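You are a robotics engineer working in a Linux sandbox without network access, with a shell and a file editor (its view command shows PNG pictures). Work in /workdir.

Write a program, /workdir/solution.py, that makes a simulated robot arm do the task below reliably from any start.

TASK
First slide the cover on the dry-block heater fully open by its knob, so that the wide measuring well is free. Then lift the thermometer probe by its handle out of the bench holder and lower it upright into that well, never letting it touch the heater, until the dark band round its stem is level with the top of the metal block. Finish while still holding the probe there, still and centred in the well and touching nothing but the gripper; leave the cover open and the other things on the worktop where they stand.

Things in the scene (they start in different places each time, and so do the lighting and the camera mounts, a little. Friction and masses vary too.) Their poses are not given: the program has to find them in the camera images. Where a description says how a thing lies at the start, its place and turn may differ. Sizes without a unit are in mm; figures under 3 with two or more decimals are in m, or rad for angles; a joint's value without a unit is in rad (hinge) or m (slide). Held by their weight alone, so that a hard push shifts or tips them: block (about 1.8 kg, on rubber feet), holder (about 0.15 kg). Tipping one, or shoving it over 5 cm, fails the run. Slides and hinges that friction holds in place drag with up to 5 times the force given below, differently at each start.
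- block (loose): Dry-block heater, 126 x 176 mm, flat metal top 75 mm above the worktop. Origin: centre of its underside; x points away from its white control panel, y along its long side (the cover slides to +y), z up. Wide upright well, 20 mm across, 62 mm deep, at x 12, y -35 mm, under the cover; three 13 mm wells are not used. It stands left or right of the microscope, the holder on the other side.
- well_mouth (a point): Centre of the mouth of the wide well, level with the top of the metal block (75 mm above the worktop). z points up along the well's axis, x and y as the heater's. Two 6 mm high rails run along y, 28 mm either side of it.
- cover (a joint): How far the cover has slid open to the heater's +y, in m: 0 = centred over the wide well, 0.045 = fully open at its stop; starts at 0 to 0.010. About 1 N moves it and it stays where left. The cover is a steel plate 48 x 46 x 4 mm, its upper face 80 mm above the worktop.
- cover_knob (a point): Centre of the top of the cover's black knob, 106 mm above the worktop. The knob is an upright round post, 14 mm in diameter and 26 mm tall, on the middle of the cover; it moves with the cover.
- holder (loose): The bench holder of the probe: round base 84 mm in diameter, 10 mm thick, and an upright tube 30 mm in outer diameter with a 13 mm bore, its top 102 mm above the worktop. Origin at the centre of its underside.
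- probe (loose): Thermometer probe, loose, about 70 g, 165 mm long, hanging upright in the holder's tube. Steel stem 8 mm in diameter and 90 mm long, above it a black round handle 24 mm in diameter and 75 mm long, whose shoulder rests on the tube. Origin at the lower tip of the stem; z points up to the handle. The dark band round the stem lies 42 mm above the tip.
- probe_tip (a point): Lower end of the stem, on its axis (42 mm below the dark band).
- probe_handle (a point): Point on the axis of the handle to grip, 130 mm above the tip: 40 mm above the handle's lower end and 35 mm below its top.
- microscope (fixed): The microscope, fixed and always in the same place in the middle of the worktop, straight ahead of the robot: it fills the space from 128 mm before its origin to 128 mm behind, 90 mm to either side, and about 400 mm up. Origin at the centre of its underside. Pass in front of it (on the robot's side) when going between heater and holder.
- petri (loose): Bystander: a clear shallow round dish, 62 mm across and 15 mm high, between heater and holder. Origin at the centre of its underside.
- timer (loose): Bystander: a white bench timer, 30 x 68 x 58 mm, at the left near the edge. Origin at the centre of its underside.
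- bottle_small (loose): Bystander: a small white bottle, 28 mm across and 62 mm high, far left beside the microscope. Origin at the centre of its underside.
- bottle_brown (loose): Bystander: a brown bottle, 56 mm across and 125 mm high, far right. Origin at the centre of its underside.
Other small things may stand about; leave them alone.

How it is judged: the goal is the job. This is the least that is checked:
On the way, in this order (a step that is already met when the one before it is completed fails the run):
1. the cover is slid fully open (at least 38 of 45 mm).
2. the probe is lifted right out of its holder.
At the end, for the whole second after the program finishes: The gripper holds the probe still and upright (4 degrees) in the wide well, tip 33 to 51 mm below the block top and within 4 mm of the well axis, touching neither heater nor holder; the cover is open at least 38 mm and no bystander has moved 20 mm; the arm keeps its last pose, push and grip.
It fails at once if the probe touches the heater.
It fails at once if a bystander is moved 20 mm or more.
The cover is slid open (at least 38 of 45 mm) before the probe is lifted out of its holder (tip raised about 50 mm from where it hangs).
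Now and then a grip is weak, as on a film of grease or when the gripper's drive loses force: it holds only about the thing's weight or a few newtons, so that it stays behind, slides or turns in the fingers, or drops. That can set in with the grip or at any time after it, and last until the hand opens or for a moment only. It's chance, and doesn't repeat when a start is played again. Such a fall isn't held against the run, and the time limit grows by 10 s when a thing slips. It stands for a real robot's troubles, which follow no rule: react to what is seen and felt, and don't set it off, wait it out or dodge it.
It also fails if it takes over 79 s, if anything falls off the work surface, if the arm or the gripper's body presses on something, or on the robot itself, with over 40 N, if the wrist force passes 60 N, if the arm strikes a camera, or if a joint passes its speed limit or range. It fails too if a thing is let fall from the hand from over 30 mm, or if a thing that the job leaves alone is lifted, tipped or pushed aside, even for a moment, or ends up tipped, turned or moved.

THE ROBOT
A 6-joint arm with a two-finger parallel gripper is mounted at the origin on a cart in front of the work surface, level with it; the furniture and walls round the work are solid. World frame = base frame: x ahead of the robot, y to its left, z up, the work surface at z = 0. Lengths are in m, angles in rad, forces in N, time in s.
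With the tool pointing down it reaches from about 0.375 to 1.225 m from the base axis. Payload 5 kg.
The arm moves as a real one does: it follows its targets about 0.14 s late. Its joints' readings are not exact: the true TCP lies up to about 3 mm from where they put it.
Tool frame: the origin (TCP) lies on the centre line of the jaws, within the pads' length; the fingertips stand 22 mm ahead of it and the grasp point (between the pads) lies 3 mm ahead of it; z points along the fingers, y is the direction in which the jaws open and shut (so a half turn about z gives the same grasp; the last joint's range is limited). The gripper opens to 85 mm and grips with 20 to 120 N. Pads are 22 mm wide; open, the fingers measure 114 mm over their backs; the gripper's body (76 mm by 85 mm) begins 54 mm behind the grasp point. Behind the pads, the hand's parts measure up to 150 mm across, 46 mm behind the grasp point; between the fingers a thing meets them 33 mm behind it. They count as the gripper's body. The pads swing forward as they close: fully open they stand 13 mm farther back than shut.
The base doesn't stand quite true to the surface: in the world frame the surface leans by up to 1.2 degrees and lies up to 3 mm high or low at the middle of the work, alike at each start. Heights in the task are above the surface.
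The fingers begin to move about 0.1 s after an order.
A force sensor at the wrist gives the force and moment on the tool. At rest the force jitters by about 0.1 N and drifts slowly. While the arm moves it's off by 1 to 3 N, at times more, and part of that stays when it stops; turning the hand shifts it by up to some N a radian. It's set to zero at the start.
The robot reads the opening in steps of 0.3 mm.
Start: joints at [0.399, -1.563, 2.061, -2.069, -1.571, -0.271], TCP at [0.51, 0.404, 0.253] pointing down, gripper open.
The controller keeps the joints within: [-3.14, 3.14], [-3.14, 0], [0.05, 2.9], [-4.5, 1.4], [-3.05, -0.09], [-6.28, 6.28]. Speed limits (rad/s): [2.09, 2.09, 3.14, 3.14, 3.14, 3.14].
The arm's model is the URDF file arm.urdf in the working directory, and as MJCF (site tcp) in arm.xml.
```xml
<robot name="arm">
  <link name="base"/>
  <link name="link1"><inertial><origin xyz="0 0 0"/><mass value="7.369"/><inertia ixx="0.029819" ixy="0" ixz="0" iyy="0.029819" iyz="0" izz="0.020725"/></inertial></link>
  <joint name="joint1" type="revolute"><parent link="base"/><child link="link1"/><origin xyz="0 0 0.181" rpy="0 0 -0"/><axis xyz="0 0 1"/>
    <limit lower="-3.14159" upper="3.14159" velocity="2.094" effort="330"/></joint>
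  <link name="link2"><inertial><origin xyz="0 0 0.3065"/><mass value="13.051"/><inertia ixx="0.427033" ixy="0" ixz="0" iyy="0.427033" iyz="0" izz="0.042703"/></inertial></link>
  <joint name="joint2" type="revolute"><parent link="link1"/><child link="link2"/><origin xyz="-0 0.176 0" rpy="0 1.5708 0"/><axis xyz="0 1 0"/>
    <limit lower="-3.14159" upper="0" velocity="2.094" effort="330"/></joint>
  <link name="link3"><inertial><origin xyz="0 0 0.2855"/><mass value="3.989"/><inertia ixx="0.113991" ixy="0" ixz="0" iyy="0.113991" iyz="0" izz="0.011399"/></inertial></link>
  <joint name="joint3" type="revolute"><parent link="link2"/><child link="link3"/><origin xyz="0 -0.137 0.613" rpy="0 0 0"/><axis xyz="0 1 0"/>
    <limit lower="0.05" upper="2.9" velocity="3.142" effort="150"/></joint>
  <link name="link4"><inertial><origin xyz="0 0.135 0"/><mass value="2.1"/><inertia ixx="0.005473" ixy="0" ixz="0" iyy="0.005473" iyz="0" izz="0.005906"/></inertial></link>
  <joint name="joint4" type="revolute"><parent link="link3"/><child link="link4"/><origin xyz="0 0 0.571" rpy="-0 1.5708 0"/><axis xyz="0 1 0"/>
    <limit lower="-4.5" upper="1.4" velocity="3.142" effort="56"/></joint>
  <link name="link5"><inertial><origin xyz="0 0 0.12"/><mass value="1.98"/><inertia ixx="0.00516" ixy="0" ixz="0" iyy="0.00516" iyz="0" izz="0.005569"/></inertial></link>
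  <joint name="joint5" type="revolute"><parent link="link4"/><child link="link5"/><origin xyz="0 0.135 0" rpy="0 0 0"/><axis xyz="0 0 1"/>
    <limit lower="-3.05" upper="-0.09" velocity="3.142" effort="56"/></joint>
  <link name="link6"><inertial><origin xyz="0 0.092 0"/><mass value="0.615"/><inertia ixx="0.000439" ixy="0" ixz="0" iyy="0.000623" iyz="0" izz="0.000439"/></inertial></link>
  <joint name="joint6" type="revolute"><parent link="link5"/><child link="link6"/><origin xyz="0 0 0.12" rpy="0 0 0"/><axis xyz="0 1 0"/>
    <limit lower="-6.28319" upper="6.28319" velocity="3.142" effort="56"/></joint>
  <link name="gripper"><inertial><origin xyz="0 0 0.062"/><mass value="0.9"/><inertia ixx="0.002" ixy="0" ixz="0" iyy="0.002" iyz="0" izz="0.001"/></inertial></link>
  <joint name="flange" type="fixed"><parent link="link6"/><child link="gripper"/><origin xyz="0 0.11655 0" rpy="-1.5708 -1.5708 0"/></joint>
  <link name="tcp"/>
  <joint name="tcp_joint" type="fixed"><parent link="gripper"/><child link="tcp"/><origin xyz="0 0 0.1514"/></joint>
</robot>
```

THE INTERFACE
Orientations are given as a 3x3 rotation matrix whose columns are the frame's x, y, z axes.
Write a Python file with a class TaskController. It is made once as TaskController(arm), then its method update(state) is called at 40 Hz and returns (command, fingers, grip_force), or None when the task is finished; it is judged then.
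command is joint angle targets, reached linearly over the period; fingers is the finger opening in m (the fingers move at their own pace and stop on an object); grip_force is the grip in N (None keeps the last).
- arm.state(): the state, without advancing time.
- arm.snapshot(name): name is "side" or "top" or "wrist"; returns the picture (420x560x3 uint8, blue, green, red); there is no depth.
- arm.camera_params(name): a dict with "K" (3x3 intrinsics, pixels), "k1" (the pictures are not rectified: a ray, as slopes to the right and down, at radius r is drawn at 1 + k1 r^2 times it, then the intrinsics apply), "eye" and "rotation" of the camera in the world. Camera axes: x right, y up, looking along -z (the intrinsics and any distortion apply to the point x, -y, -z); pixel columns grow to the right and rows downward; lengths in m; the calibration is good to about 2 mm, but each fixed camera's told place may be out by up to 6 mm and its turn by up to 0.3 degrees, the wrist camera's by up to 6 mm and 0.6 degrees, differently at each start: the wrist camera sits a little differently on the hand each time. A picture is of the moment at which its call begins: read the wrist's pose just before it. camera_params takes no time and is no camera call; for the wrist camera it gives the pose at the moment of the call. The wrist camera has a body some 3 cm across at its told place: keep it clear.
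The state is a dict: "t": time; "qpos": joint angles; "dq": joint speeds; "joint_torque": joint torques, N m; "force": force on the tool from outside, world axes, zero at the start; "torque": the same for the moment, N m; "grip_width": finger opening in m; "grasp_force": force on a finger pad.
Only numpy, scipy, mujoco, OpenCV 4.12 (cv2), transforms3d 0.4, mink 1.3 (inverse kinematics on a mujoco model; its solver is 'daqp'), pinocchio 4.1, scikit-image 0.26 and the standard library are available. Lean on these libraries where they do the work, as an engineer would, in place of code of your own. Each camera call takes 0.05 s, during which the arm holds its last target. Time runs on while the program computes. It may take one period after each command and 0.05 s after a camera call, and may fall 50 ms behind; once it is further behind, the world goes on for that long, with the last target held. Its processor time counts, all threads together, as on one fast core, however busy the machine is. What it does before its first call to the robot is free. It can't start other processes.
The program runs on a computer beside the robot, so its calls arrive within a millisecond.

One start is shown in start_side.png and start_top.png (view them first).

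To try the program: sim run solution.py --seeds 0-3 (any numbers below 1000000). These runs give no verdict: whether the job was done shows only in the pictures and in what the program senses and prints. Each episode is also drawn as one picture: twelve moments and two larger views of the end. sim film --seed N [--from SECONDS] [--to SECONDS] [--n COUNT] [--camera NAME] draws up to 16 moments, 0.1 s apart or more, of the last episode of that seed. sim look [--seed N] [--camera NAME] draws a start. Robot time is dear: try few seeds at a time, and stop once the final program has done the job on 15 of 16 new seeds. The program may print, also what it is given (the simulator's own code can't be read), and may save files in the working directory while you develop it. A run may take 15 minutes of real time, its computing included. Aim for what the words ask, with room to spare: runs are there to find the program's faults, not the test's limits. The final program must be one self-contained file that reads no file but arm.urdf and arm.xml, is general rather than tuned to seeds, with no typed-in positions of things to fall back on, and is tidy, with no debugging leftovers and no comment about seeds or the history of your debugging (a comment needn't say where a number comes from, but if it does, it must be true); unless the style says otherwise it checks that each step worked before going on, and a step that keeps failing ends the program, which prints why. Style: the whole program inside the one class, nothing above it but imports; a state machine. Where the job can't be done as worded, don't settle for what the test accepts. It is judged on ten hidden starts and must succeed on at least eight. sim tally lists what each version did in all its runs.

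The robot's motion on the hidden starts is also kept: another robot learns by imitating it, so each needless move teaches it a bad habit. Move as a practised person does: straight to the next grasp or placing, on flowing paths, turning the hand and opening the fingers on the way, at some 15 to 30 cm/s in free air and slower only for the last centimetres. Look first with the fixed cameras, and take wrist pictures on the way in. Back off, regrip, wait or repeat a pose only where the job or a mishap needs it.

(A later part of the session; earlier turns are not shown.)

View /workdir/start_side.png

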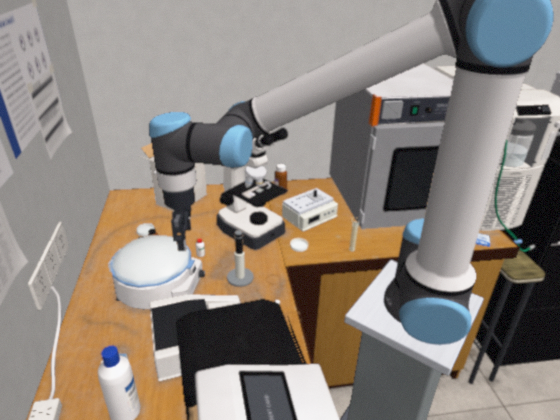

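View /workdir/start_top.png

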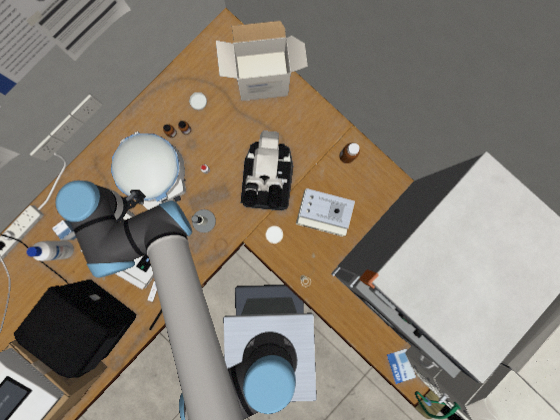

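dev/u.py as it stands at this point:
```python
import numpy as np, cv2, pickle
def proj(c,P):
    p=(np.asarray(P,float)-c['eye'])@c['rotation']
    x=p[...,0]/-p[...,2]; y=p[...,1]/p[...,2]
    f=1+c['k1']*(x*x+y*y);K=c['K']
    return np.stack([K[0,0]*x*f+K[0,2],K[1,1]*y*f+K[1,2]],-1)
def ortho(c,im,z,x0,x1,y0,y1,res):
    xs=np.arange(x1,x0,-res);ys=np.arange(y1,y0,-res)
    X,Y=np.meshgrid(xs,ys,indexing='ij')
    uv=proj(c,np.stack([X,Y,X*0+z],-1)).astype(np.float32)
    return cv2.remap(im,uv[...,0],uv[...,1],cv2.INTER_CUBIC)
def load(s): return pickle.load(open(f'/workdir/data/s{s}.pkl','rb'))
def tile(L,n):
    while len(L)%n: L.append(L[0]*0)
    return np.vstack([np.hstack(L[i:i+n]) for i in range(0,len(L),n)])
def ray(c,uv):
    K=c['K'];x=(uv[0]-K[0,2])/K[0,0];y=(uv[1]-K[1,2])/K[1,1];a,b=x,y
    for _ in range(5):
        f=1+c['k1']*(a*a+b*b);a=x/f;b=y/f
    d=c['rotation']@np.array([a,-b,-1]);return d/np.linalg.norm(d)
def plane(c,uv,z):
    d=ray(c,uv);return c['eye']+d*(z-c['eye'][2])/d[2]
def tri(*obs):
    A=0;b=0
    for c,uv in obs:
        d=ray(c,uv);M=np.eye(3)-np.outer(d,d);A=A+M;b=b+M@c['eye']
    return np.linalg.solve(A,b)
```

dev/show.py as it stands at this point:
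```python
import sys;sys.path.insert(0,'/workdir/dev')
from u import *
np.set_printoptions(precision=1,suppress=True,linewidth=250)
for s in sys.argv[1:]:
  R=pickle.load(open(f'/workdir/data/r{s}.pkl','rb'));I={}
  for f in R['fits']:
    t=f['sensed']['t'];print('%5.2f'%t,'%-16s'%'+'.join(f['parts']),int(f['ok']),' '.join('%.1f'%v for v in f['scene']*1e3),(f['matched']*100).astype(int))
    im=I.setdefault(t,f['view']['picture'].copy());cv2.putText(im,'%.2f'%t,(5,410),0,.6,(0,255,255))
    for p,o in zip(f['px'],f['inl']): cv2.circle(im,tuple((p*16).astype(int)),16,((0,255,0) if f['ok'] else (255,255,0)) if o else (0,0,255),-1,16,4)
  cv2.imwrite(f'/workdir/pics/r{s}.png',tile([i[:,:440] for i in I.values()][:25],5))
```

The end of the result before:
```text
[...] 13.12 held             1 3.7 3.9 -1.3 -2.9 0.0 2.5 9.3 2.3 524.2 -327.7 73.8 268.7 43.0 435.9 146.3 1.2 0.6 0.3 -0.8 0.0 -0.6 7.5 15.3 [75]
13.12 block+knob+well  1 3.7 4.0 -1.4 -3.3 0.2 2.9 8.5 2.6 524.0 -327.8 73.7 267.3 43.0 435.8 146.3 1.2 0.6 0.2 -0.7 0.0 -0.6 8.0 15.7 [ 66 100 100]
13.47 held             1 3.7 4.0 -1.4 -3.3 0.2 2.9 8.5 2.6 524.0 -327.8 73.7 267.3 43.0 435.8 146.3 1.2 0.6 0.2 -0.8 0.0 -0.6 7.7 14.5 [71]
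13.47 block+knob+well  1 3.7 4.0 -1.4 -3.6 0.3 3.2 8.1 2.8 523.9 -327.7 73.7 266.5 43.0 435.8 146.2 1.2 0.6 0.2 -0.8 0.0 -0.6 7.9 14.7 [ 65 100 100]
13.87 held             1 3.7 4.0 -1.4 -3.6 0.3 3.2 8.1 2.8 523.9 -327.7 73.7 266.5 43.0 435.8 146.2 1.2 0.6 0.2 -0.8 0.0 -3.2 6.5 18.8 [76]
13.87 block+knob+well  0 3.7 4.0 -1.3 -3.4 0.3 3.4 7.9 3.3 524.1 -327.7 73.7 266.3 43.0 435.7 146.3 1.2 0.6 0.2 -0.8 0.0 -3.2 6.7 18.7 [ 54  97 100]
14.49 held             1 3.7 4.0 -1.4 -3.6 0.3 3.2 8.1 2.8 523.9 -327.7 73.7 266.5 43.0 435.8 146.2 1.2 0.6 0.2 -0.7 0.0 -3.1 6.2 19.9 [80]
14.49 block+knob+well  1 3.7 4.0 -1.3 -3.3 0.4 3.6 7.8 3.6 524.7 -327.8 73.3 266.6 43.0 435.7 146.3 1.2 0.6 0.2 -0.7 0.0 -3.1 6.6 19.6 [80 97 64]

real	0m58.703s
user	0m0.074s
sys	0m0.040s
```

View /workdir/pics/r1.png

```bash
cd /workdir; cat > dev/zoom.py <<'E'
import sys;sys.path.insert(0,'/workdir/dev')
from u import *
L=[]
for a in sys.argv[1:]:
  s,t,x,y,w=a.split(',');x,y,w=int(x),int(y),int(w);k=600/w
  F=pickle.load(open(f'/workdir/data/r{s}.pkl','rb'))['fits'];T=min((f['sensed']['t'] for f in F),key=lambda v:abs(v-float(t)));F=[f for f in F if f['sensed']['t']==T]
  im=cv2.resize((255*(F[0]['view']['picture'][y:y+w,x:x+w]/255)**.7).astype(np.uint8),(600,600),interpolation=cv2.INTER_CUBIC)
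  for f in F:
    for p,o in zip(f['px'],f['inl']): cv2.circle(im,tuple((((p-[x,y]+.5)*k-.5)*16).astype(int)),24,((0,255,0) if f['ok'] else (255,255,0)) if o else (0,0,255),-1,16,4)
  cv2.putText(im,'%s %.2f'%(s,T),(5,590),0,.7,(0,255,255),2);L.append(im)
cv2.imwrite('/workdir/pics/z.png',tile(L,3))
E
python3 dev/zoom.py 0,1.73,130,60,240 3,3.3,130,20,240 1,3.62,130,20,240 1,5.99,130,120,240 1,14.49,130,20,240 2,4.3,130,100,240
```

View /workdir/pics/z.png

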